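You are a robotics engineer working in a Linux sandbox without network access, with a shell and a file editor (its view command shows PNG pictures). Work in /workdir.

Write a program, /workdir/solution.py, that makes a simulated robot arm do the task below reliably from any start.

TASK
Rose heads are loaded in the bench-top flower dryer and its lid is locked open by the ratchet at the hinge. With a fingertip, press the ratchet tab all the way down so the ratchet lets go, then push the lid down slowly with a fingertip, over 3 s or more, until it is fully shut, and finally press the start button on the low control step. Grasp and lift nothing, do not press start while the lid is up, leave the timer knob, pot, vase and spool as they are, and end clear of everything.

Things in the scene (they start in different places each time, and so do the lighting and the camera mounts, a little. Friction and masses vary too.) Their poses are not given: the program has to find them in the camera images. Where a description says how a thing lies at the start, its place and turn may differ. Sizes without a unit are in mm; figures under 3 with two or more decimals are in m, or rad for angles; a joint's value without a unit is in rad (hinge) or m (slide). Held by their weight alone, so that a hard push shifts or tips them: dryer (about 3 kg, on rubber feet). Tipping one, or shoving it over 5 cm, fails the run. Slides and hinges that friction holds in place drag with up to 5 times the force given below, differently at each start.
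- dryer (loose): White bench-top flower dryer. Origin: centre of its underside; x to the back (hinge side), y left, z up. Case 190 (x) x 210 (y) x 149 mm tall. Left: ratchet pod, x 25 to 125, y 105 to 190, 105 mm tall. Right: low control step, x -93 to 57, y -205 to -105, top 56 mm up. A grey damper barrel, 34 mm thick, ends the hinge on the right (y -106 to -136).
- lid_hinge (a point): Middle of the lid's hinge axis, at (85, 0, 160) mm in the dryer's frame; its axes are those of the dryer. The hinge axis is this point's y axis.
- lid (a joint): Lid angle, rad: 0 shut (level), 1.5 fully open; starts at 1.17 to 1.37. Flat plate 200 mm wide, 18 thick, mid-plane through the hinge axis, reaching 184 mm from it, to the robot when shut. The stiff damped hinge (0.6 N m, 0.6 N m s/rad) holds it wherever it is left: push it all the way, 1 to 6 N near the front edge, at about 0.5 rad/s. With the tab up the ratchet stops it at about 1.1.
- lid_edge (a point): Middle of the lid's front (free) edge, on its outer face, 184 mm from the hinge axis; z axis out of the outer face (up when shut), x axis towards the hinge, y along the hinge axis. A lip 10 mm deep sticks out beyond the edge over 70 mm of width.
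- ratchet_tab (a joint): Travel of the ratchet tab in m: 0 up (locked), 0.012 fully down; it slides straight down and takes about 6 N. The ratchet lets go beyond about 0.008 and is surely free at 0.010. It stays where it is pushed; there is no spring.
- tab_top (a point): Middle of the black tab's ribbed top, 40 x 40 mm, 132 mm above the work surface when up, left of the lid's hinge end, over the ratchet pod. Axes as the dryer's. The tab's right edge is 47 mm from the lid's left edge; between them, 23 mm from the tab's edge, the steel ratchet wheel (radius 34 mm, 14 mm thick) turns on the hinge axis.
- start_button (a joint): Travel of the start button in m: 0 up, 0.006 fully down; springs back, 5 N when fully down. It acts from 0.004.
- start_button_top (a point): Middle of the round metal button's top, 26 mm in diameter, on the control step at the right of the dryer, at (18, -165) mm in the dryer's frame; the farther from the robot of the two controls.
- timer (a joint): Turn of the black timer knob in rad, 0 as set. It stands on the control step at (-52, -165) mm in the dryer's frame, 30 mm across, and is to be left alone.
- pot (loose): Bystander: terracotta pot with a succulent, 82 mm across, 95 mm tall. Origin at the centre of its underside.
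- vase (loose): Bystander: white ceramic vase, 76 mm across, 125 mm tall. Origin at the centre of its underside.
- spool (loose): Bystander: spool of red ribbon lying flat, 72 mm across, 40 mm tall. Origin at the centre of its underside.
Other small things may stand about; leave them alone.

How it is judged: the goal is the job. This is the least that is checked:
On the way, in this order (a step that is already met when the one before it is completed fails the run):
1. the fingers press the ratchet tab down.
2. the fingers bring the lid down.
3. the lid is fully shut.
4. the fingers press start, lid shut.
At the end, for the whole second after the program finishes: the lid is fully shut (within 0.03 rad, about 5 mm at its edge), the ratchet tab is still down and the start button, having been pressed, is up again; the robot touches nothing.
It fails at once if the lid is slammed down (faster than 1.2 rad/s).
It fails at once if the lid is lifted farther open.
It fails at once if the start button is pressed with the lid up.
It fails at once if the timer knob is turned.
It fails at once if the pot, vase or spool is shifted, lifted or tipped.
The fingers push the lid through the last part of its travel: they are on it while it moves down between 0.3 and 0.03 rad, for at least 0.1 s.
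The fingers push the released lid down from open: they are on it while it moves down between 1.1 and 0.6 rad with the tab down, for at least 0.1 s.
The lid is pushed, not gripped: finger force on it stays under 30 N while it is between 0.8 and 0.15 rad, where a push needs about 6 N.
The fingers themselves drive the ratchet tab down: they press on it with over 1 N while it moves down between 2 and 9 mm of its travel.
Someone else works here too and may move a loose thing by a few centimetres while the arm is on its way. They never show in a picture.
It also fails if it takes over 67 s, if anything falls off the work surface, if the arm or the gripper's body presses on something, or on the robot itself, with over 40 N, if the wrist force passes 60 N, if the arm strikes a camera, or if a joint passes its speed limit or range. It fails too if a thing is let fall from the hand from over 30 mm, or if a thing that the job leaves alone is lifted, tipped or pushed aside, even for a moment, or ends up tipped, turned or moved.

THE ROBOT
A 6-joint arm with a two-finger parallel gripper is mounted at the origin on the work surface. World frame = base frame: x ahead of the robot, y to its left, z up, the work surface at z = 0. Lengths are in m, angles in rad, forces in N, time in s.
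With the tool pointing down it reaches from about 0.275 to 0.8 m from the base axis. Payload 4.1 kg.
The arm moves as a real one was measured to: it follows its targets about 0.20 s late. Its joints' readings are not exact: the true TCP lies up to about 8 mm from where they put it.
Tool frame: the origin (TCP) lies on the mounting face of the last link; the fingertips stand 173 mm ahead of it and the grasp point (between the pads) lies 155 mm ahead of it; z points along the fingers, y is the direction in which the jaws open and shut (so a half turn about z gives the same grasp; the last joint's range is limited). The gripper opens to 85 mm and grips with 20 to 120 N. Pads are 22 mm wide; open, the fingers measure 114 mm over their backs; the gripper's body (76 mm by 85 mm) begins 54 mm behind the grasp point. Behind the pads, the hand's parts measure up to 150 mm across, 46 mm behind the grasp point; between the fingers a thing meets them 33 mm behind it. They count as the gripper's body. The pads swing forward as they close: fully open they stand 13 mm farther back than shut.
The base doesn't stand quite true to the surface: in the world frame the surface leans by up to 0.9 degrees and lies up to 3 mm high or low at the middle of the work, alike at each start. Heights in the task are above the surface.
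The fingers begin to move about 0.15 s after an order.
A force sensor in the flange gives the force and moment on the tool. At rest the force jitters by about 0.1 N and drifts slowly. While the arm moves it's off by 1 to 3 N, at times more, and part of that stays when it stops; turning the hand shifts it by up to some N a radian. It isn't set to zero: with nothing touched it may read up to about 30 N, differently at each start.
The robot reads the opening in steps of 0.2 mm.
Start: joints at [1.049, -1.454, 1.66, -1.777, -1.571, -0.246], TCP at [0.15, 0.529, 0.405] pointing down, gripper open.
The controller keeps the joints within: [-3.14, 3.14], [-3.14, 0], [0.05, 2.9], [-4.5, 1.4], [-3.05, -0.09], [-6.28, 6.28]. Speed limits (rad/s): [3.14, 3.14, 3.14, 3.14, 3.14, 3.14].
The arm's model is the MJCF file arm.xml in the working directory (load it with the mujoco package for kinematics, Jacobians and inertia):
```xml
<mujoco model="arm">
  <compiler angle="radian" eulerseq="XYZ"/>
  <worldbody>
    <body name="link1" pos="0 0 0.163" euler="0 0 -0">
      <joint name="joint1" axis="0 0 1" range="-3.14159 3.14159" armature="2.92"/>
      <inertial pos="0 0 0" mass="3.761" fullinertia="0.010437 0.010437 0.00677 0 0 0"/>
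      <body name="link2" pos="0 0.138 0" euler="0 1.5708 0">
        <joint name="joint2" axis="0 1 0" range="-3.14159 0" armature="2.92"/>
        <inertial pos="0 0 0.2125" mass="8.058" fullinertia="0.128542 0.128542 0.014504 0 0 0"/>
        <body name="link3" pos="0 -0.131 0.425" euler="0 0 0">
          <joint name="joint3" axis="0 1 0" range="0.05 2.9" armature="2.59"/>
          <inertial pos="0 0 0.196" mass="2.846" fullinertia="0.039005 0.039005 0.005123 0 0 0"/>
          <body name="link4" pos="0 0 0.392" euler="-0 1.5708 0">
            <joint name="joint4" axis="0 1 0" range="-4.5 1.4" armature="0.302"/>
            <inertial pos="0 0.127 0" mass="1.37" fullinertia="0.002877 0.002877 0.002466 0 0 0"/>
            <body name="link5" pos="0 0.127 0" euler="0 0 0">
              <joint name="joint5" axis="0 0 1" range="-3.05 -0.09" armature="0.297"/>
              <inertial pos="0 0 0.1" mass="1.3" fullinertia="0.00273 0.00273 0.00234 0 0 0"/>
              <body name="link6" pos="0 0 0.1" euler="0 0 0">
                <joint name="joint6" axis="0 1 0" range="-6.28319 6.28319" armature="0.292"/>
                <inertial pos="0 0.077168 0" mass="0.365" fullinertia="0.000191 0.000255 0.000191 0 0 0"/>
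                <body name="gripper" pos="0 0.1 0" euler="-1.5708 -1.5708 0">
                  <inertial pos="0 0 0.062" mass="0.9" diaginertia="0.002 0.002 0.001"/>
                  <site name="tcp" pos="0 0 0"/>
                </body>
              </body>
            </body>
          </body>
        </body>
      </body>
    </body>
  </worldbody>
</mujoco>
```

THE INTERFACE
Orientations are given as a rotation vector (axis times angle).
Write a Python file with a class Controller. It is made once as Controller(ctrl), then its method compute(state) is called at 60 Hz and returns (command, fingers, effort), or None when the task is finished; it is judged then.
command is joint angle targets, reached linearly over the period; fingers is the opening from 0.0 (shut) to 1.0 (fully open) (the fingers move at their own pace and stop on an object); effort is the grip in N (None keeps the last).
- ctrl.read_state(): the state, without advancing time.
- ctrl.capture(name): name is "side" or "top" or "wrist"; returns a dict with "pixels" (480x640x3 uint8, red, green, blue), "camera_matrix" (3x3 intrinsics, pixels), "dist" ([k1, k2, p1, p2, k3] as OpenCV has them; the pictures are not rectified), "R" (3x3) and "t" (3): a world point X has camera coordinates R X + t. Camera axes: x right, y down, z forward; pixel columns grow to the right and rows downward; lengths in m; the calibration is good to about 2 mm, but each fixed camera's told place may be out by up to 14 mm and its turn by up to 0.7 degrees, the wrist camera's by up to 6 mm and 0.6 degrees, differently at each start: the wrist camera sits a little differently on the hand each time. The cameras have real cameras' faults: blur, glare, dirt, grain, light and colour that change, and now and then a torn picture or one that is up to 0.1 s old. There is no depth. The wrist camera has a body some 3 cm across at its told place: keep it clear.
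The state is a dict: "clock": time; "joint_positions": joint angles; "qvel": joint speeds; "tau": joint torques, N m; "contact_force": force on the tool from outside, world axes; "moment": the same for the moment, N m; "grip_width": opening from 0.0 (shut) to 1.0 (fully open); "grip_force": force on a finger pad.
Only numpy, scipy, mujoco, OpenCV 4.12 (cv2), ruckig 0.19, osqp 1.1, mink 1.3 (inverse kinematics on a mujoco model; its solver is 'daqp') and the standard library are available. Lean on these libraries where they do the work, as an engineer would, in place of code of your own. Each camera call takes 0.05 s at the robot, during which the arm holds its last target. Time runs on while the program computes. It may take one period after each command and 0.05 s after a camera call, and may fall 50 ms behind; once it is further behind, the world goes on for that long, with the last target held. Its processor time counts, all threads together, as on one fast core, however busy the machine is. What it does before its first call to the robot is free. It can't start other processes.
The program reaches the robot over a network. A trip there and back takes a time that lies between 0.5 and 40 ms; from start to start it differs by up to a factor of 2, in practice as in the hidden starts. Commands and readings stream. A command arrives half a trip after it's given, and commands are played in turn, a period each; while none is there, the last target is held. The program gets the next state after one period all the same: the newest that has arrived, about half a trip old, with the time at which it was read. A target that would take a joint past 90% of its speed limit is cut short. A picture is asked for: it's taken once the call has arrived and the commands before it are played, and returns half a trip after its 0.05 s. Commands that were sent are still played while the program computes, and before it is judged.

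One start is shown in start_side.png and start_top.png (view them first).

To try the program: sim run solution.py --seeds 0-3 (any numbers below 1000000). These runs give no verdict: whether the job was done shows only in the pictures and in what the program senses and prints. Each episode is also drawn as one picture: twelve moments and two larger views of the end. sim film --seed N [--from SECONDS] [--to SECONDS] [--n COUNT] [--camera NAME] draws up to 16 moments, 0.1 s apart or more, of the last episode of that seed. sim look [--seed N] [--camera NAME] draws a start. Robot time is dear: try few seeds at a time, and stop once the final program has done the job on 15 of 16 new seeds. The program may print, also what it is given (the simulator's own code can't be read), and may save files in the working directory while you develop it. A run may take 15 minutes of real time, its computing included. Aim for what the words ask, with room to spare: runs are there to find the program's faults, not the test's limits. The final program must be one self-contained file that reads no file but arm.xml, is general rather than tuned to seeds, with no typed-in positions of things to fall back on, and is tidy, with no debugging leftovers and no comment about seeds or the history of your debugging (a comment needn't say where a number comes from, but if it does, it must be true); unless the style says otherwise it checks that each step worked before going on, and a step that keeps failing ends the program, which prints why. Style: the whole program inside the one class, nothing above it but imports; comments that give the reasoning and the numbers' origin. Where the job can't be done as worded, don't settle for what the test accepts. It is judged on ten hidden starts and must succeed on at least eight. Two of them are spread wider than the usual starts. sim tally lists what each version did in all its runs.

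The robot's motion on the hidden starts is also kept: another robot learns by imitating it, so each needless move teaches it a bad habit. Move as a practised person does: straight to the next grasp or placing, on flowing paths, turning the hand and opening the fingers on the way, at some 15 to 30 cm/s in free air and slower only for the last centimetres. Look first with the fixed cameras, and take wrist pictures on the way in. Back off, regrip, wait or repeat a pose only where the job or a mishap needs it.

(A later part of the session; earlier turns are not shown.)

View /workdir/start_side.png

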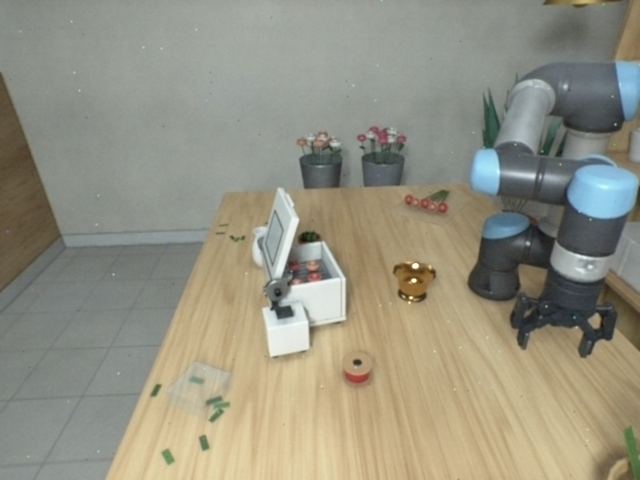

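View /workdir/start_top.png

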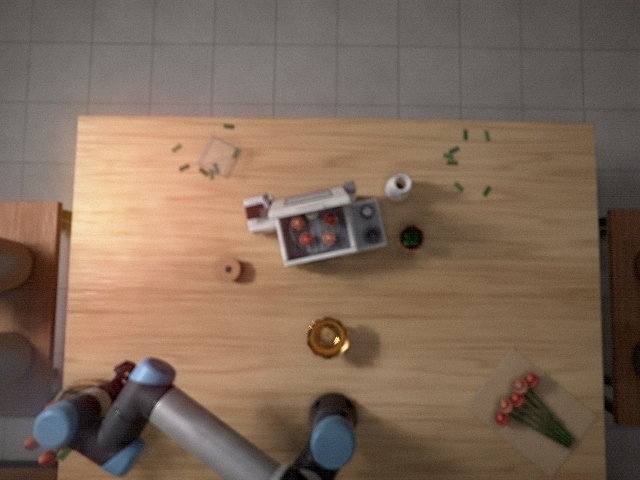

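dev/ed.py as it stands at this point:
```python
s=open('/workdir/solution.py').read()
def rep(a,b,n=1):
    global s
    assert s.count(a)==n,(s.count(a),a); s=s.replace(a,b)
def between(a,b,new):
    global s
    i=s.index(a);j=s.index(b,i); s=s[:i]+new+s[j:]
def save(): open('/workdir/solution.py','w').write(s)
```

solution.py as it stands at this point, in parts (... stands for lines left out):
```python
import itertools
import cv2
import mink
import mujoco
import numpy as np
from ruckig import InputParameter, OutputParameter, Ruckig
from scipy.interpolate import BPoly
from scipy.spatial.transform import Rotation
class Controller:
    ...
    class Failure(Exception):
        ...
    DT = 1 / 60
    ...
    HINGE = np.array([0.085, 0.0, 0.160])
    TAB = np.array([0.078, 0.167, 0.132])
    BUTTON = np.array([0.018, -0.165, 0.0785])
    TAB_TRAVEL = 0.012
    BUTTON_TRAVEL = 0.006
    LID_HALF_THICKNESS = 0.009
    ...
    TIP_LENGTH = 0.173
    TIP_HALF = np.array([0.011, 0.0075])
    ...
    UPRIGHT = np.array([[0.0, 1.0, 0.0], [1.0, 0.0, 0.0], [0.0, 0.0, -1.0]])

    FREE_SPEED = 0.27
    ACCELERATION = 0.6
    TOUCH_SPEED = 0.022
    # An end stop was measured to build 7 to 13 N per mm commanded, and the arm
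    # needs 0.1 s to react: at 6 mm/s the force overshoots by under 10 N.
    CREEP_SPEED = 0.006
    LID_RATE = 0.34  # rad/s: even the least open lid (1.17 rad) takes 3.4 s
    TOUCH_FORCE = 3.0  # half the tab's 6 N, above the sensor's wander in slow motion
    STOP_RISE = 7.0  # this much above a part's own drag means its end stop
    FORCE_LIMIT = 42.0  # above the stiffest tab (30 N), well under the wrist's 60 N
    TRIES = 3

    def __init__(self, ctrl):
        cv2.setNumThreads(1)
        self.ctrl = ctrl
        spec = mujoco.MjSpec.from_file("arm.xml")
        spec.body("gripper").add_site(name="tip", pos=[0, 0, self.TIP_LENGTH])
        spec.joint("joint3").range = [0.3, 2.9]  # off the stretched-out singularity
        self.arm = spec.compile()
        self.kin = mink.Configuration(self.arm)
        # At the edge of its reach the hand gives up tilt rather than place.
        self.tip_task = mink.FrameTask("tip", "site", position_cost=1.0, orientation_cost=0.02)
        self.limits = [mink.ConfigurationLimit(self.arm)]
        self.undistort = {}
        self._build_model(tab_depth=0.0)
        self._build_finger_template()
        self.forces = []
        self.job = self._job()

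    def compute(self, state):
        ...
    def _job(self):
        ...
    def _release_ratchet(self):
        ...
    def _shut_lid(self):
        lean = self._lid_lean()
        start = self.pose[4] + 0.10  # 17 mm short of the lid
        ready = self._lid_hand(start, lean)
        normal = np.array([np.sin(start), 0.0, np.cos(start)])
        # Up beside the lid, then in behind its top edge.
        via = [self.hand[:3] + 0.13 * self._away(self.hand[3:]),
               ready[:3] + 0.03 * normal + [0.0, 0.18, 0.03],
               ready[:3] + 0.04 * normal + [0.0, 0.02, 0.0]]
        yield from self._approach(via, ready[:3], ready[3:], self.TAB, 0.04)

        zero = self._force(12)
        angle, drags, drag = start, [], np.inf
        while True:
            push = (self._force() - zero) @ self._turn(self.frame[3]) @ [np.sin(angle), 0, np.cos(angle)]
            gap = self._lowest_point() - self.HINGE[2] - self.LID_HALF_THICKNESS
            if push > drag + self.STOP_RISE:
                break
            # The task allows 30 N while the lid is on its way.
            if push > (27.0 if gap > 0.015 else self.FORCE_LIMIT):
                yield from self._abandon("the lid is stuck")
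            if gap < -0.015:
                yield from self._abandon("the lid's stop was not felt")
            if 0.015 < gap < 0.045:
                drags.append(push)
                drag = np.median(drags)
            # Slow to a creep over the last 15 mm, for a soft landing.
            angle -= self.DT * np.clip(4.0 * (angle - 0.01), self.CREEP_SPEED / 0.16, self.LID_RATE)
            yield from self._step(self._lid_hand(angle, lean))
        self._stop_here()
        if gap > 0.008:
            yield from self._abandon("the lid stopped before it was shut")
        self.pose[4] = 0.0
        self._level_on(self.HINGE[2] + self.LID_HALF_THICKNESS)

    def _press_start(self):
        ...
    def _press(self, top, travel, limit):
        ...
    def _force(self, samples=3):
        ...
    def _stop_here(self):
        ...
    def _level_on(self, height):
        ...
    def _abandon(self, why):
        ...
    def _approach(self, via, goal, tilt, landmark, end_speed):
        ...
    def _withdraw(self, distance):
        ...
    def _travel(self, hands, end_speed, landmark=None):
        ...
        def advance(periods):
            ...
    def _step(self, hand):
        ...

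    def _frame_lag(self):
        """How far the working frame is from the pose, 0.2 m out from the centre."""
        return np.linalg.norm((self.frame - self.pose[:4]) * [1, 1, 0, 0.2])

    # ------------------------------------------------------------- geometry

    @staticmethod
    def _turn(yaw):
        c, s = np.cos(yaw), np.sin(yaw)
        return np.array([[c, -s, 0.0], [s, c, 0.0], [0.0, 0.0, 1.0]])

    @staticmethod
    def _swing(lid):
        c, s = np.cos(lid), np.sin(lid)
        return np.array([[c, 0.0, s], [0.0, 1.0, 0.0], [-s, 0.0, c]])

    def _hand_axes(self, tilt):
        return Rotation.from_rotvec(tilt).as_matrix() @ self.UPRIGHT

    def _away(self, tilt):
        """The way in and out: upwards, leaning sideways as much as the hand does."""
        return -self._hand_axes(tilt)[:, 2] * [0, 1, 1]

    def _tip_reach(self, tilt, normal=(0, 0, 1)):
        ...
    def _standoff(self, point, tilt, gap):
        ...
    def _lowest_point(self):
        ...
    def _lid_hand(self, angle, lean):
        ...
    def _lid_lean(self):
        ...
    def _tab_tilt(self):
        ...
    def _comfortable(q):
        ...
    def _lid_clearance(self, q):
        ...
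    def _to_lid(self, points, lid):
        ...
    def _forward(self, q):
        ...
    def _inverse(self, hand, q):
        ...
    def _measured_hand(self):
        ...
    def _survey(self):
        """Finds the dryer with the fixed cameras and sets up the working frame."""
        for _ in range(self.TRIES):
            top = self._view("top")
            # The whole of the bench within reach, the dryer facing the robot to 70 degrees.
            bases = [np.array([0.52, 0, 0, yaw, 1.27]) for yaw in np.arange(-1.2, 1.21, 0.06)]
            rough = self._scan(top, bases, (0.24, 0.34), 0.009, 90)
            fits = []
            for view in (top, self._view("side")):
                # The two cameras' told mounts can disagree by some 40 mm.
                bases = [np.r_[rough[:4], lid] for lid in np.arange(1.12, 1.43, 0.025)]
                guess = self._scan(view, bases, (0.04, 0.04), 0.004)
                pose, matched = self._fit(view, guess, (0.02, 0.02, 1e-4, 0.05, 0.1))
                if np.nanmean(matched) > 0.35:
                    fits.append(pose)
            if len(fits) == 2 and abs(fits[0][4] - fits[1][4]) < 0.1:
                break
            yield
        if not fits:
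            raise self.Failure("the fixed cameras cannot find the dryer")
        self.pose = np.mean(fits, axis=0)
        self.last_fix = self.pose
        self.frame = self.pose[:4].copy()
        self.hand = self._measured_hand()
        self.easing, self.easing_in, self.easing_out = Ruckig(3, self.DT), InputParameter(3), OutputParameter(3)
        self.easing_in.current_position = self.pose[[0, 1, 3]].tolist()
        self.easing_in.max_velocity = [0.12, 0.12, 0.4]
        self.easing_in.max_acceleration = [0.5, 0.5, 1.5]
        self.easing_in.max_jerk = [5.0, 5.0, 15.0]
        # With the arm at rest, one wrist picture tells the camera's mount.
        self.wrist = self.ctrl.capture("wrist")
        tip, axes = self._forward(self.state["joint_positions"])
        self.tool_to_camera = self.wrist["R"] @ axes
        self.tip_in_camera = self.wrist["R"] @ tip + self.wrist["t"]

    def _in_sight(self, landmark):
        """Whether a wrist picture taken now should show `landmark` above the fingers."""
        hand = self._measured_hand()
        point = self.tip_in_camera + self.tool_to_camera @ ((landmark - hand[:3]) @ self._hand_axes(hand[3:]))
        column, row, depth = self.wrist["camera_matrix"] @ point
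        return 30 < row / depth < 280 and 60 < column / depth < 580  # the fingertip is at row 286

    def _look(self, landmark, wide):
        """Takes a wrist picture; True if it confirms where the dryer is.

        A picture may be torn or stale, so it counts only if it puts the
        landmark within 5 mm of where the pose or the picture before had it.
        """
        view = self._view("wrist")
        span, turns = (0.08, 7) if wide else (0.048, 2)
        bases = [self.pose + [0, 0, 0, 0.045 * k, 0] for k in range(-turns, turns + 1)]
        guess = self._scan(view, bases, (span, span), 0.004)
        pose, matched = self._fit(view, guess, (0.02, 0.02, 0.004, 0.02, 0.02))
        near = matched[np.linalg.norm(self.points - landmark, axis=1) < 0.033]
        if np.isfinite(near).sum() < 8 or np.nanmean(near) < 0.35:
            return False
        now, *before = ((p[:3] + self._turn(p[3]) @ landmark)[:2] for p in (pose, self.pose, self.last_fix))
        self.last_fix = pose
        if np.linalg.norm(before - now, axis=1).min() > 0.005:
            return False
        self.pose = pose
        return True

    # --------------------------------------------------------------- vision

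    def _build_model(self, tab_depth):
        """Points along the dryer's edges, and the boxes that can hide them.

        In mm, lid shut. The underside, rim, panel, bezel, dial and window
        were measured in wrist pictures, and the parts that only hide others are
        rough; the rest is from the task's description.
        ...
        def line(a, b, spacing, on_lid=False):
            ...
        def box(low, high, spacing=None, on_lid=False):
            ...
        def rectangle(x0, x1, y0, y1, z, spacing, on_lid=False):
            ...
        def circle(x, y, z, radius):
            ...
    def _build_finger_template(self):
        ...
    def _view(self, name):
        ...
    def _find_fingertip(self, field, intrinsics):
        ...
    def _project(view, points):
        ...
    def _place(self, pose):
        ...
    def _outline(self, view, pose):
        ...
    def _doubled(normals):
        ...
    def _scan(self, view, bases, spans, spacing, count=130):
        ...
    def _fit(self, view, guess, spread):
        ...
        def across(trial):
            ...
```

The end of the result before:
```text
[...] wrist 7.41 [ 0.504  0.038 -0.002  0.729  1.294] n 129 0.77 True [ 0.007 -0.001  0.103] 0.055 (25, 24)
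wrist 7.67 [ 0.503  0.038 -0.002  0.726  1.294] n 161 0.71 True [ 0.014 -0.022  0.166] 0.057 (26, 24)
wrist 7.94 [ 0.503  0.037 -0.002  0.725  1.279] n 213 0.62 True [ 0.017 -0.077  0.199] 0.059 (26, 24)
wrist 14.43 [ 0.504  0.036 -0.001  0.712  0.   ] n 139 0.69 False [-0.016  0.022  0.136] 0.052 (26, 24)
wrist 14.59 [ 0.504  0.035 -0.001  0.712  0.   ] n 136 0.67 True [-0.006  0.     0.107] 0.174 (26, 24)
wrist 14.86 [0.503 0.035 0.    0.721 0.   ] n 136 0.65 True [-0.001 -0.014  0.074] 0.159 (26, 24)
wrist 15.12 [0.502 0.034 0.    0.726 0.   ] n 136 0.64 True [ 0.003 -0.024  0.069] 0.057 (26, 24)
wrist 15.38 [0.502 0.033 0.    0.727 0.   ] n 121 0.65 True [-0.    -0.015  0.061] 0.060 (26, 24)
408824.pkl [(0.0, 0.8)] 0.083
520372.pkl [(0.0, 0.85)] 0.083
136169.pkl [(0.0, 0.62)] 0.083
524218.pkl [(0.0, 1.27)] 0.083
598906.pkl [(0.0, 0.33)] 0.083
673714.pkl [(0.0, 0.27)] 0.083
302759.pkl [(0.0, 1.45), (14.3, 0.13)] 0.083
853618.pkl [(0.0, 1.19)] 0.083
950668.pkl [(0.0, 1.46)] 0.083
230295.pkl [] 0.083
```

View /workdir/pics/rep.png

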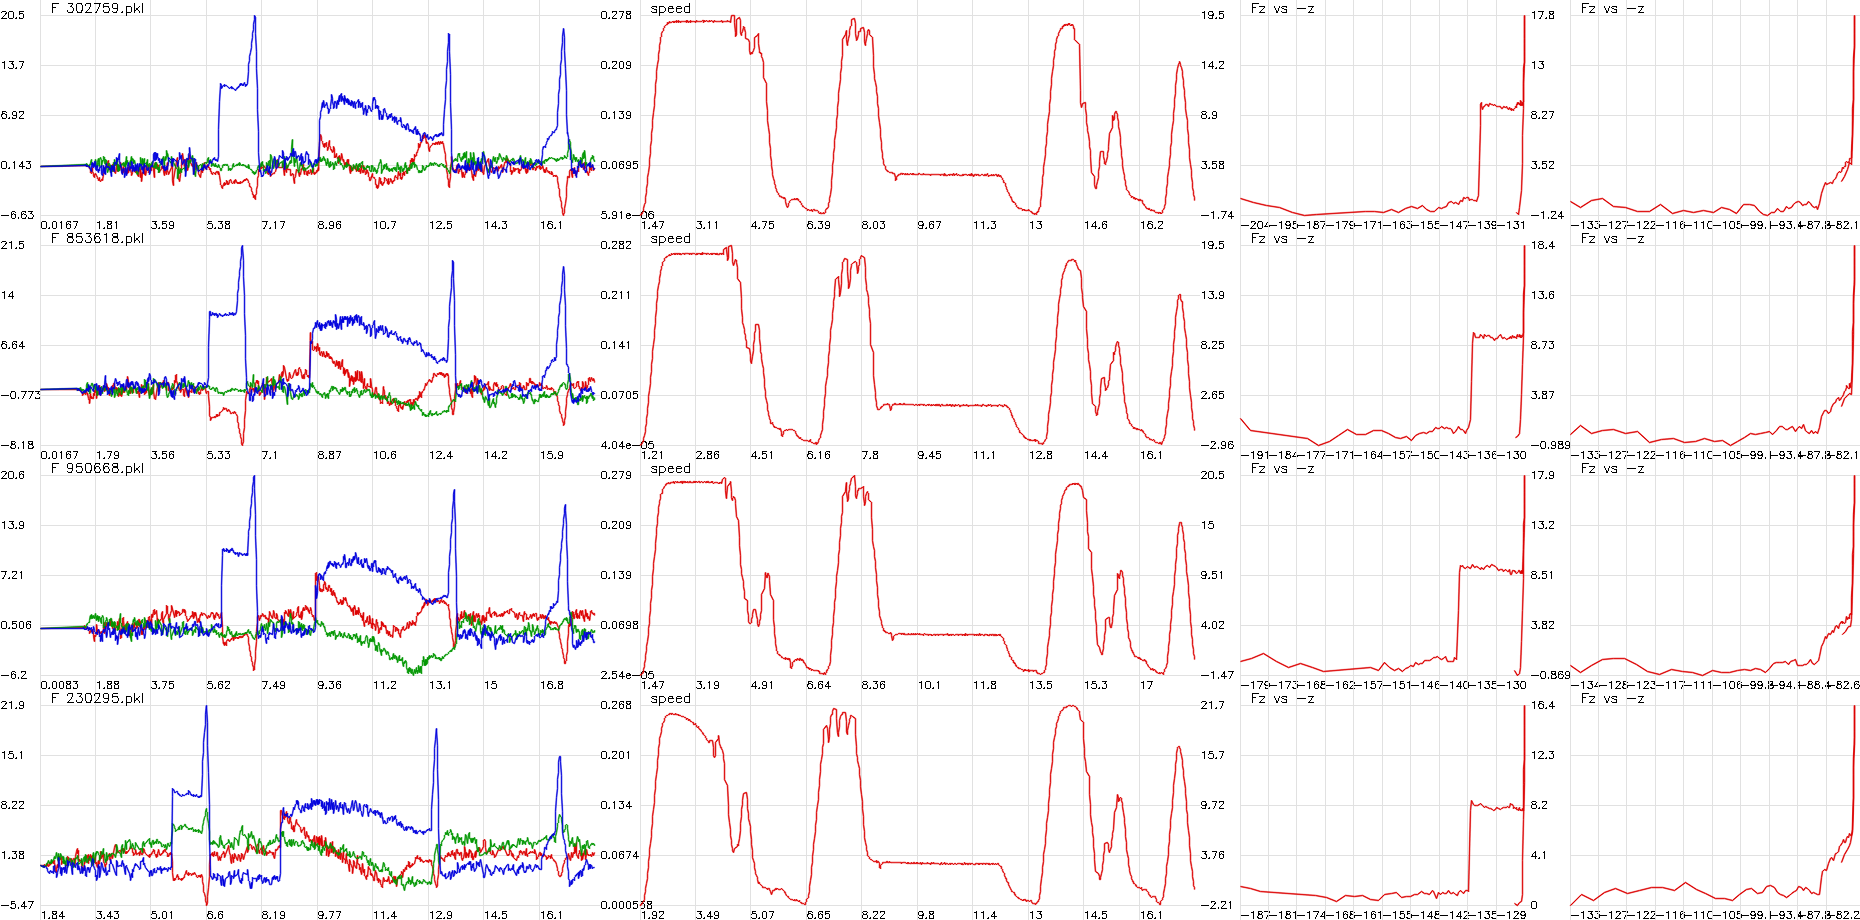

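```bash
cd /workdir; cat > dev/lidchk.py <<'E'
import sys;sys.path.insert(0,'.')
import pickle,glob,numpy as np,cv2
from solution import Controller as C
np.set_printoptions(precision=3,suppress=True,linewidth=170)
def contact(log,ev):
    c=C(None);t=np.array([l['st']['clock'] for l in log]);F=np.array([l['st']['contact_force'] for l in log])
    k=np.flatnonzero(t>ev[1][1]+1);j=k[np.argmax(np.linalg.norm(F[k]-F[k-5],axis=1)>5)];h=log[j]['meas']
    A=np.arange(1,1.5,.001);a=A[np.argmin([abs(c._to_lid(h[:3],a)[2]-.169-c._tip_reach(h[3:],c._swing(a)[:,2])) for a in A])]
    return a,t[j]
if __name__=='__main__':
  ims=[]
  for f in sorted(glob.glob('data/r_*'))[-int(sys.argv[1]):]:
    log,pics,ev=pickle.load(open(f,'rb'));a,tc=contact(log,ev)
    class W:
        def capture(s,n): return [p for p in pics if p['name']==n][0]['shot']
    c=C(W());c.state=log[0]['st'];fit=c._fit;o=[];c._fit=lambda *a:(o.append((a[0],*fit(*a))),o[-1][1:])[1]
    list(c._survey());lv=[e for e in ev if e[0]=='level']
    print(f[-10:],'touch %.3f'%a,'err used %.3f'%(c.pose[4]-a),*['%.3f (%.2f lid %.2f)'%(p[4]-a,np.nanmean(m),np.nanmean(m[c.on_lid])) for v,p,m in o[:2]],len(o),'yaw %.2f'%c.pose[3],'push %.1fs'%(lv[1][1]-tc))
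    if abs(o[0][1][4]-o[1][1][4])>.07:
        for n,(v,p,m) in zip(('top','side'),o):
            im=cv2.resize(cv2.remap(W().capture(n)['pixels'],*c.undistort[n],1)[...,::-1].copy(),None,fx=3,fy=3,interpolation=2)
            uv=c._project(v,c._place(p)[0][c._outline(v,p)[0]])
            for u in uv: cv2.circle(im,tuple(np.int32((u+.5)*3).tolist()),1,(255,0,255),-1)
            x,y=np.int32(uv.mean(0)*3);ims.append(im[y-330:y+330,x-330:x+330])
  if ims: cv2.imwrite('pics/z.png',np.hstack(ims[:4]))
E
python dev/lidchk.py 12
```

View /workdir/pics/z.png

```text
688241.pkl touch 1.179 err used 0.026 0.009 (0.72 lid 0.61) 0.043 (0.62 lid 0.80) 2 yaw 0.70 push 3.8s
547382.pkl touch 1.267 err used 0.001 0.009 (0.75 lid 0.86) -0.006 (0.63 lid 0.70) 2 yaw -0.33 push 4.1s
408824.pkl touch 1.242 err used 0.023 0.017 (0.73 lid 0.67) 0.030 (0.66 lid 0.75) 2 yaw 0.08 push 4.4s
520372.pkl touch 1.271 err used 0.023 0.025 (0.74 lid 0.67) 0.020 (0.66 lid 0.76) 2 yaw 0.34 push 4.4s
136169.pkl touch 1.345 err used -0.006 0.007 (0.75 lid 0.61) -0.019 (0.68 lid 0.79) 2 yaw -0.16 push 4.4s
524218.pkl touch 1.275 err used 0.016 0.021 (0.73 lid 0.70) 0.011 (0.68 lid 0.66) 2 yaw 0.07 push 4.5s
598906.pkl touch 1.258 err used 0.026 0.022 (0.74 lid 0.74) 0.029 (0.74 lid 0.94) 2 yaw -0.12 push 4.3s
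673714.pkl touch 1.182 err used -0.009 0.012 (0.70 lid 0.70) -0.029 (0.64 lid 0.70) 2 yaw -0.47 push 4.1s
302759.pkl touch 1.178 err used 0.013 0.021 (0.74 lid 0.76) 0.005 (0.63 lid 0.78) 2 yaw -0.45 push 4.1s
853618.pkl touch 1.309 err used 0.003 0.034 (0.73 lid 0.81) -0.029 (0.72 lid 0.60) 2 yaw -0.10 push 4.5s
950668.pkl touch 1.274 err used 0.015 0.008 (0.74 lid 0.87) 0.023 (0.71 lid 0.93) 2 yaw -0.05 push 4.6s
230295.pkl touch 1.280 err used 0.013 -0.076 (0.70 lid 0.59) 0.102 (0.51 lid 0.59) 6 yaw 0.71 push 4.4s
```

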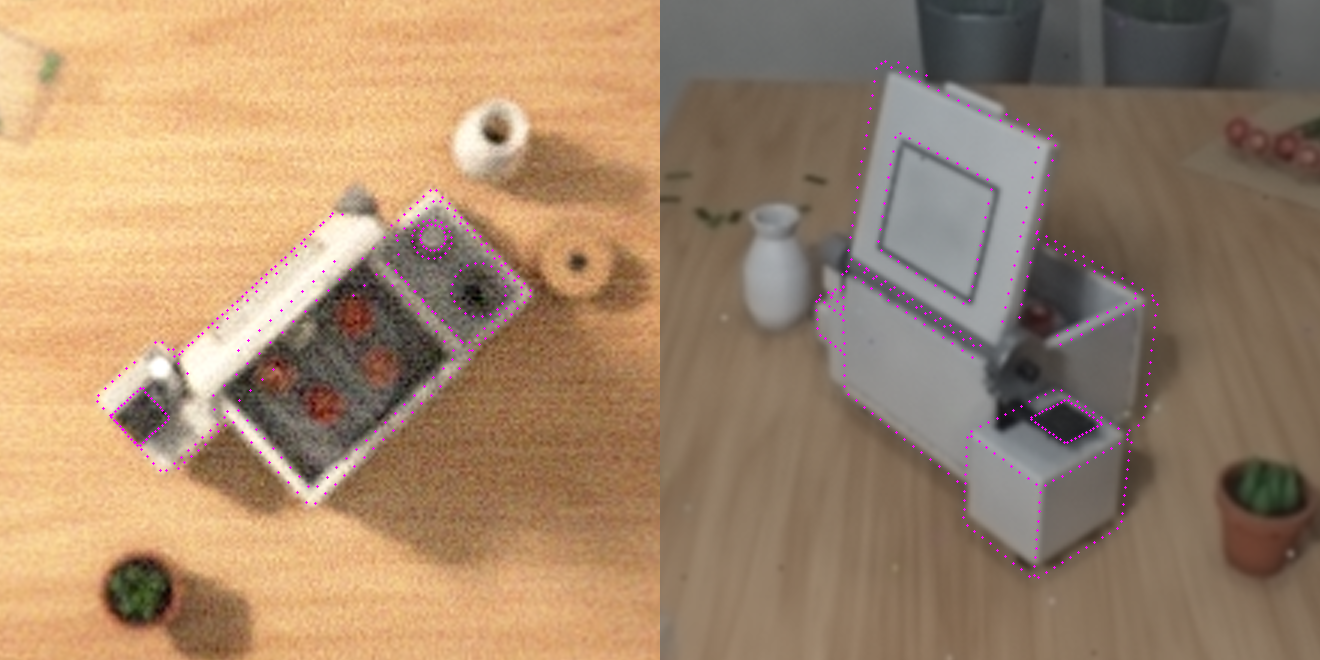

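```bash
cd /workdir/dev; python - <<'E'
from ed import *
between("            fits = []\n","        self.last_fix = self.pose",'''            fits = []
            # The side camera's error in height would show as a wrong size, so
            # there the dryer's height may give.
            for view, give in ((top, 1e-4), (self._view("side"), 0.008)):
                # The two cameras' told mounts can disagree by some 40 mm.
                bases = [np.r_[rough[:4], lid] for lid in np.arange(1.12, 1.43, 0.025)]
                guess = self._scan(view, bases, (0.044, 0.044), 0.004)
                pose, matched = self._fit(view, guess, (0.02, 0.02, give, 0.05, 0.1))
                if self._share(matched) > self.GOOD_MATCH:
                    fits.append(pose)
            if len(fits) == 2:
                break
            yield
        if not fits:
            raise self.Failure("the fixed cameras cannot find the dryer")
        x, y, _, yaw, _ = np.mean(fits, axis=0)
        # Taking the lid to be more open than it is only starts the push early.
        self.pose = np.array([x, y, 0.0, yaw, min(max(fit[4] for fit in fits), 1.37)])
''')
rep("    TRIES = 3\n","    GOOD_MATCH = 0.4  # right fits were seen to match 0.45 to 0.8 of their edge points\n    TRIES = 3\n")
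rep("if np.isfinite(near).sum() < 8 or np.nanmean(near) < 0.35:","if self._share(matched) < self.GOOD_MATCH or self._share(near) < 0.8 * self.GOOD_MATCH:")
rep("    # --------------------------------------------------------------- vision\n",'''    @staticmethod
    def _share(matched):
        """The mean match of the visible points; 0 if too few are visible to tell."""
        return np.nanmean(matched) if np.isfinite(matched).sum() >= 8 else 0.0

    # --------------------------------------------------------------- vision
''')
rep("(0.048, 2)","(0.056, 2)")
rep("start = self.pose[4] + 0.10  # 17 mm short","start = self.pose[4] + 0.09  # 15 mm short")
rep('''        self.wrist = self.ctrl.capture("wrist")
''','''        shot = self.ctrl.capture("wrist")
''')
rep('''self.wrist["R"] @ axes''','''shot["R"] @ axes''')
rep('''self.wrist["R"] @ tip + self.wrist["t"]''','''shot["R"] @ tip + shot["t"]
        self.wrist_intrinsics = shot["camera_matrix"]''')
rep('''self.wrist["camera_matrix"] @ point''','''self.wrist_intrinsics @ point''')
rep("""        self.forces = []
""","""        # Time is free now. Memory that has been touched and freed is reused by
        # the picture arrays later, instead of being paged in while the arm waits.
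        for megabytes in (30, 28):
            np.ones(megabytes << 20, np.uint8)
        self.forces = []
""")
rep("even the least open lid (1.17 rad) takes 3.4 s","even the least open lid (1.17 rad) takes over 3.3 s")
rep("# Slow to a creep over the last 15 mm, for a soft landing.","# The finger is 0.16 m from the hinge; it slows to a creep over the\n            # last 15 mm for a soft landing.")
rep("""        zero = self._force(12)
        angle,""","""        # The finger follows the lid's arc until the force rises above the
        # hinge's drag, which is measured shortly before the lid is shut.
        zero = self._force(12)
        angle,""")
rep("""        if gap > 0.008:
""","""        if gap > 0.008:  # the height is known from the tab to about 3 mm
""")
save()
E
cd ..; python dev/lidchk.py 12; python dev/stress.py 12 2>&1 | tail -7; python dev/off.py | grep -v Done | head -10; sed -n 1,260p solution.py
```

```text
688241.pkl touch 1.179 err used 0.036 0.009 (0.72 lid 0.61) 0.036 (0.61 lid 0.81) 2 yaw 0.70 push 3.8s
547382.pkl touch 1.267 err used 0.009 0.009 (0.75 lid 0.86) 0.004 (0.64 lid 0.74) 2 yaw -0.33 push 4.1s
408824.pkl touch 1.242 err used 0.031 0.017 (0.73 lid 0.67) 0.031 (0.67 lid 0.74) 2 yaw 0.08 push 4.4s
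520372.pkl touch 1.271 err used 0.025 0.025 (0.74 lid 0.67) 0.017 (0.66 lid 0.77) 2 yaw 0.34 push 4.4s
136169.pkl touch 1.345 err used 0.007 0.007 (0.75 lid 0.61) 0.000 (0.70 lid 0.91) 2 yaw -0.17 push 4.4s
524218.pkl touch 1.275 err used 0.021 0.021 (0.73 lid 0.70) 0.016 (0.69 lid 0.67) 2 yaw 0.07 push 4.5s
598906.pkl touch 1.258 err used 0.029 0.022 (0.74 lid 0.74) 0.029 (0.74 lid 0.94) 2 yaw -0.12 push 4.3s
673714.pkl touch 1.182 err used 0.012 0.012 (0.70 lid 0.70) -0.031 (0.63 lid 0.67) 2 yaw -0.47 push 4.1s
302759.pkl touch 1.178 err used 0.021 0.021 (0.74 lid 0.76) 0.011 (0.64 lid 0.81) 2 yaw -0.45 push 4.1s
853618.pkl touch 1.309 err used 0.034 0.034 (0.73 lid 0.81) -0.033 (0.72 lid 0.60) 2 yaw -0.10 push 4.5s
950668.pkl touch 1.274 err used 0.019 0.008 (0.74 lid 0.87) 0.019 (0.73 lid 0.93) 2 yaw -0.05 push 4.6s
230295.pkl touch 1.280 err used 0.039 -0.076 (0.70 lid 0.59) 0.039 (0.59 lid 0.67) 2 yaw 0.72 push 4.4s
230295.pkl 0:0.79 0:0.80 0:0.80 0:0.79 0:0.90 1:0.89 1:0.82 1:0.76 1:0.74 2:0.62[626 -77] 2:0.62[626 -78] 2:0.56[625 -78] 2:0.60[625 -78] 2:0.67[625 -78]
0 275 right 1.0 near pct [0.563 0.634 0.78 ] all [0.533 0.606 0.699] yaw [0.004 0.017 0.057]
[]
1 250 right 1.0 near pct [0.456 0.541 0.748] all [0.485 0.575 0.681] yaw [0.002 0.007 0.046]
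[]
2 235 right 1.0 near pct [0.553 0.608 0.679] all [0.514 0.596 0.658] yaw [0.008 0.023 0.084]
[]
(0.5, 0, 0, 0, 1.27) 13.8 {'arm': 0.033, 'hand': 0.021, 'tip': 0.024, 'el': 0.94, 'qd': 1.839}
(0.58, 0.12, 0, -0.45, 1.37) 14.3 {'arm': 0.02, 'hand': 0.021, 'tip': 0.024, 'el': 0.507, 'qd': 1.353}
(0.62, 0.15, 0, -0.7, 1.37) 14.5 {'arm': 0.012, 'hand': 0.021, 'tip': 0.025, 'el': 0.314, 'qd': 1.728}
(0.62, -0.15, 0, 0.7, 1.17) 13.9 {'arm': 0.023, 'hand': 0.021, 'tip': 0.025, 'el': 0.551, 'qd': 1.849}
(0.42, 0.15, 0, 0.75, 1.37) 13.5 {'arm': 0.022, 'hand': 0.021, 'tip': 0.025, 'el': 1.164, 'qd': 1.585}
(0.4, -0.17, 0, -0.75, 1.37) 14.8 {'arm': 0.027, 'hand': 0.021, 'tip': 0.024, 'el': 1.014, 'qd': 1.059}
(0.4, -0.17, 0, 0.75, 1.17) 13.6 {'arm': 0.023, 'hand': 0.021, 'tip': 0.025, 'el': 1.436, 'qd': 1.698}
(0.42, 0.17, 0, -0.3, 1.17) 13.0 {'arm': 0.023, 'hand': 0.021, 'tip': 0.024, 'el': 1.119, 'qd': 1.263}
(0.55, 0, 0, -0.2, 1.37) 14.3 {'arm': 0.028, 'hand': 0.021, 'tip': 0.024, 'el': 0.846, 'qd': 1.591}
(0.65, 0.0, 0, 0, 1.37) 14.4 {'arm': 0.033, 'hand': 0.021, 'tip': 0.024, 'el': 0.593, 'qd': 1.317}
import itertools

import cv2
import mink
import mujoco
import numpy as np
from ruckig import InputParameter, OutputParameter, Ruckig
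from scipy.interpolate import BPoly
from scipy.spatial.transform import Rotation


class Controller:
    """Releases the flower dryer's ratchet, shuts its lid and presses start.

    The shut fingers serve as one fingertip. An edge model of the dryer is
    fitted to the fixed cameras' pictures, then to wrist pictures on the way in
    to each contact. Paths are laid out in the dryer's frame, so they follow it
    if it is moved. Pictures say where to press; the force says how deep.

    A `pose` is the dryer's (x, y, z, yaw, lid angle) in the world. A `hand` is
    the fingertip's place and the hand's tilt (a rotation vector away from
    UPRIGHT), both in the dryer's frame.
    """

    class Failure(Exception):
        """A step did not work; the message says why."""

    DT = 1 / 60

    # The dryer, from the task's description. Not given there: the tab's x was
    # measured in wrist pictures, the button's height by touch.
    HINGE = np.array([0.085, 0.0, 0.160])
    TAB = np.array([0.078, 0.167, 0.132])
    BUTTON = np.array([0.018, -0.165, 0.0785])
    TAB_TRAVEL = 0.012
    BUTTON_TRAVEL = 0.006
    LID_HALF_THICKNESS = 0.009

    # The fingertip: its distance from the flange, and half its size along the
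    # tool's x (22 mm pads) and y (two shut pads, measured in wrist pictures).
    TIP_LENGTH = 0.173
    TIP_HALF = np.array([0.011, 0.0075])
    # Fingers down, jaws along the dryer's x, camera on its left. The hand's
    # narrow side then faces the lid at the tab and the case at the button.
    UPRIGHT = np.array([[0.0, 1.0, 0.0], [1.0, 0.0, 0.0], [0.0, 0.0, -1.0]])

    FREE_SPEED = 0.27
    ACCELERATION = 0.6
    TOUCH_SPEED = 0.022
    # An end stop was measured to build 7 to 13 N per mm commanded, and the arm
    # needs 0.1 s to react: at 6 mm/s the force overshoots by under 10 N.
    CREEP_SPEED = 0.006
    LID_RATE = 0.34  # rad/s: even the least open lid (1.17 rad) takes over 3.3 s
    TOUCH_FORCE = 3.0  # half the tab's 6 N, above the sensor's wander in slow motion
    STOP_RISE = 7.0  # this much above a part's own drag means its end stop
    FORCE_LIMIT = 42.0  # above the stiffest tab (30 N), well under the wrist's 60 N
    GOOD_MATCH = 0.4  # right fits were seen to match 0.45 to 0.8 of their edge points
    TRIES = 3

    def __init__(self, ctrl):
        cv2.setNumThreads(1)
        self.ctrl = ctrl
        spec = mujoco.MjSpec.from_file("arm.xml")
        spec.body("gripper").add_site(name="tip", pos=[0, 0, self.TIP_LENGTH])
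        spec.joint("joint3").range = [0.3, 2.9]  # off the stretched-out singularity
        self.arm = spec.compile()
        self.kin = mink.Configuration(self.arm)
        # At the edge of its reach the hand gives up tilt rather than place.
        self.tip_task = mink.FrameTask("tip", "site", position_cost=1.0, orientation_cost=0.02)
        self.limits = [mink.ConfigurationLimit(self.arm)]
        self.undistort = {}
        self._build_model(tab_depth=0.0)
        self._build_finger_template()
        # Time is free now. Memory that has been touched and freed is reused by
        # the picture arrays later, instead of being paged in while the arm waits.
        for megabytes in (30, 28):
            np.ones(megabytes << 20, np.uint8)
        self.forces = []
        self.job = self._job()

    def compute(self, state):
        self.state = state
        self.forces.append(np.asarray(state["contact_force"]))
        try:
            next(self.job)
        except StopIteration:
            return None
        except self.Failure as why:
            print(f"Stopped: {why}")
            return None
        return self.q, 0.0, 60.0

    # ------------------------------------------------------------------ job

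    def _job(self):
        self.q = np.array(self.state["joint_positions"])
        yield  # the first command starts the fingers closing
        yield from self._survey()
        yield from self._release_ratchet()
        yield from self._shut_lid()
        yield from self._press_start()
        yield from self._withdraw(0.11)
        for _ in range(15):  # the arm's lag
            yield
        print("Done: tab down, lid shut, start pressed.")

    def _release_ratchet(self):
        tilt = self._tab_tilt()
        back = self._away(tilt)
        ready = self._standoff(self.TAB, tilt, 0.012)
        for _ in range(self.TRIES):
            # The tab shows past the fingers only from nearly above it, so the
            # path comes in high and ends in a straight descent.
            height = 0.25 if np.linalg.norm(self.hand[:3] - ready) > 0.2 else 0.04
            via = [ready + height * back, ready + 0.6 * height * back]
            yield from self._approach(via, ready, tilt, self.TAB, self.TOUCH_SPEED)
            sunk = yield from self._press(self.TAB[2], self.TAB_TRAVEL, self.FORCE_LIMIT)
            if sunk > 0.010:  # the task's "surely free"
                self._build_model(self.TAB_TRAVEL)
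                self._level_on(self.TAB[2] - self.TAB_TRAVEL)
                return
            yield from self._withdraw(0.10)
        raise self.Failure("the ratchet tab does not go all the way down")

    def _shut_lid(self):
        lean = self._lid_lean()
        start = self.pose[4] + 0.09  # 15 mm short of the lid
        ready = self._lid_hand(start, lean)
        normal = np.array([np.sin(start), 0.0, np.cos(start)])
        # Up beside the lid, then in behind its top edge.
        via = [self.hand[:3] + 0.13 * self._away(self.hand[3:]),
               ready[:3] + 0.03 * normal + [0.0, 0.18, 0.03],
               ready[:3] + 0.04 * normal + [0.0, 0.02, 0.0]]
        yield from self._approach(via, ready[:3], ready[3:], self.TAB, 0.04)

        # The finger follows the lid's arc until the force rises above the
        # hinge's drag, which is measured shortly before the lid is shut.
        zero = self._force(12)
        angle, drags, drag = start, [], np.inf
        while True:
            push = (self._force() - zero) @ self._turn(self.frame[3]) @ [np.sin(angle), 0, np.cos(angle)]
            gap = self._lowest_point() - self.HINGE[2] - self.LID_HALF_THICKNESS
            if push > drag + self.STOP_RISE:
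                break
            # The task allows 30 N while the lid is on its way.
            if push > (27.0 if gap > 0.015 else self.FORCE_LIMIT):
                yield from self._abandon("the lid is stuck")
            if gap < -0.015:
                yield from self._abandon("the lid's stop was not felt")
            if 0.015 < gap < 0.045:
                drags.append(push)
                drag = np.median(drags)
            # The finger is 0.16 m from the hinge; it slows to a creep over the
            # last 15 mm for a soft landing.
            angle -= self.DT * np.clip(4.0 * (angle - 0.01), self.CREEP_SPEED / 0.16, self.LID_RATE)
            yield from self._step(self._lid_hand(angle, lean))
        self._stop_here()
        if gap > 0.008:  # the height is known from the tab to about 3 mm
            yield from self._abandon("the lid stopped before it was shut")
        self.pose[4] = 0.0
        self._level_on(self.HINGE[2] + self.LID_HALF_THICKNESS)

    def _press_start(self):
        # Leaning away from the case keeps the camera and the gripper's body
        # over 20 mm from the shut lid.
        tilt = np.array([0.15, 0.0, 0.0])
        # The shut lid passes so near the camera that small errors of the mount
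        # would shift its edges by many pixels. Only the control step is fitted.
        self.wanted = self.points[:, 1] < -0.106
        back = self._away(tilt)
        ready = self._standoff(self.BUTTON, tilt, 0.008)
        for _ in range(self.TRIES):
            via = [self.hand[:3] + [0.0, 0.0, 0.07], ready + 0.17 * back, ready + 0.14 * back]
            yield from self._approach(via, ready, tilt, self.BUTTON, self.TOUCH_SPEED)
            # Twice the spring's 5 N bottoms the button. The spring is too soft
            # to feel surely, so the check is the height at which the finger
            # stopped: the bezel around the button lies some 6 mm lower still.
            yield from self._press(self.BUTTON[2], self.BUTTON_TRAVEL, 10.0)
            if abs(self._lowest_point() - self.BUTTON[2] + self.BUTTON_TRAVEL) < 0.004:
                return
            yield from self._withdraw(0.10)
        raise self.Failure("the finger does not find the start button's end stop")

    # -------------------------------------------------------------- contact

    def _press(self, top, travel, limit):
        """Presses a part straight down until its end stop or `limit` N is felt.

        Returns how far it sank under the finger, 0 if nothing stopped it.
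        """
        touch, drags, zero = None, [], None
        while (height := self._lowest_point()) > top - travel - 0.011:
            if touch is None:
                # The sensor's zero wanders, so it is taken from just before.
                zero = np.mean(self.forces[-24:-8], axis=0)
            push = (self._force() - zero)[2]
            if touch is None and push > self.TOUCH_FORCE:
                touch, drags = height, []
            elif push < 0.7 * self.TOUCH_FORCE:
                touch = None
            if touch is not None:
                sliding = touch - height < 0.7 * travel
                if sliding:
                    drags.append(push)
                if push > limit or (not sliding and push > np.median(drags) + self.STOP_RISE):
                    self._stop_here()
                    return touch - height
            # The command runs ahead of the arm, so it is the command that must
            # slow down before the stop. A soft part's touch is felt late.
            stop = (top if touch is None else max(touch, top - 0.002)) - travel
            far = self.hand[2] - self._tip_reach(self.hand[3:]) > stop + 0.0015
            speed = self.TOUCH_SPEED if far else self.CREEP_SPEED
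            yield from self._step(self.hand - [0, 0, speed * self.DT, 0, 0, 0])
        return 0.0

    def _force(self, samples=3):
        return np.mean(self.forces[-samples:], axis=0)

    def _stop_here(self):
        """Takes back the part of the command that the lagging arm has yet to follow."""
        self.hand[2] = self._measured_hand()[2]

    def _level_on(self, height):
        """Sets the dryer's height from the fingertip resting on a known face."""
        rise = self._lowest_point() - height
        self.frame[2] += rise
        self.hand[2] -= rise

    def _abandon(self, why):
        self._stop_here()
        yield from self._withdraw(0.06)
        raise self.Failure(why)

    # --------------------------------------------------------------- motion

    def _approach(self, via, goal, tilt, landmark, end_speed):
        """Travels to `goal`, checking the dryer's place by `landmark` on the way."""
        for _ in range(self.TRIES):
            hands = [self.hand, np.r_[via[0], (self.hand[3:] + tilt) / 2]]
            hands += [np.r_[point, tilt] for point in (*via[1:], goal)]
            if (yield from self._travel(hands, end_speed, landmark)):
                return
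            # From higher up the camera sees more of the dryer past the fingers.
            via = [(self.hand[:3] + via[-1]) / 2, via[-1]]
            yield from self._withdraw(0.08)
        raise self.Failure("the wrist camera cannot find the dryer")

    def _withdraw(self, distance):
        back = np.r_[distance * self._away(self.hand[3:]), 0, 0, 0]
        yield from self._travel([self.hand, self.hand + back], 0.0)

    def _travel(self, hands, end_speed, landmark=None):
        """Follows the Bezier curve with control points `hands`.

        With a landmark, the last 60 mm (the ratchet wheel's height over the
        tab) are entered only while the newest wrist picture confirms the
        dryer's place; returns False if none does.
        """
        curve = BPoly(np.array(hands)[:, None], [0, 1])(np.linspace(0, 1, 300))
        # A radian of turn counts as 0.25 m of path, which keeps it near 1 rad/s.
```

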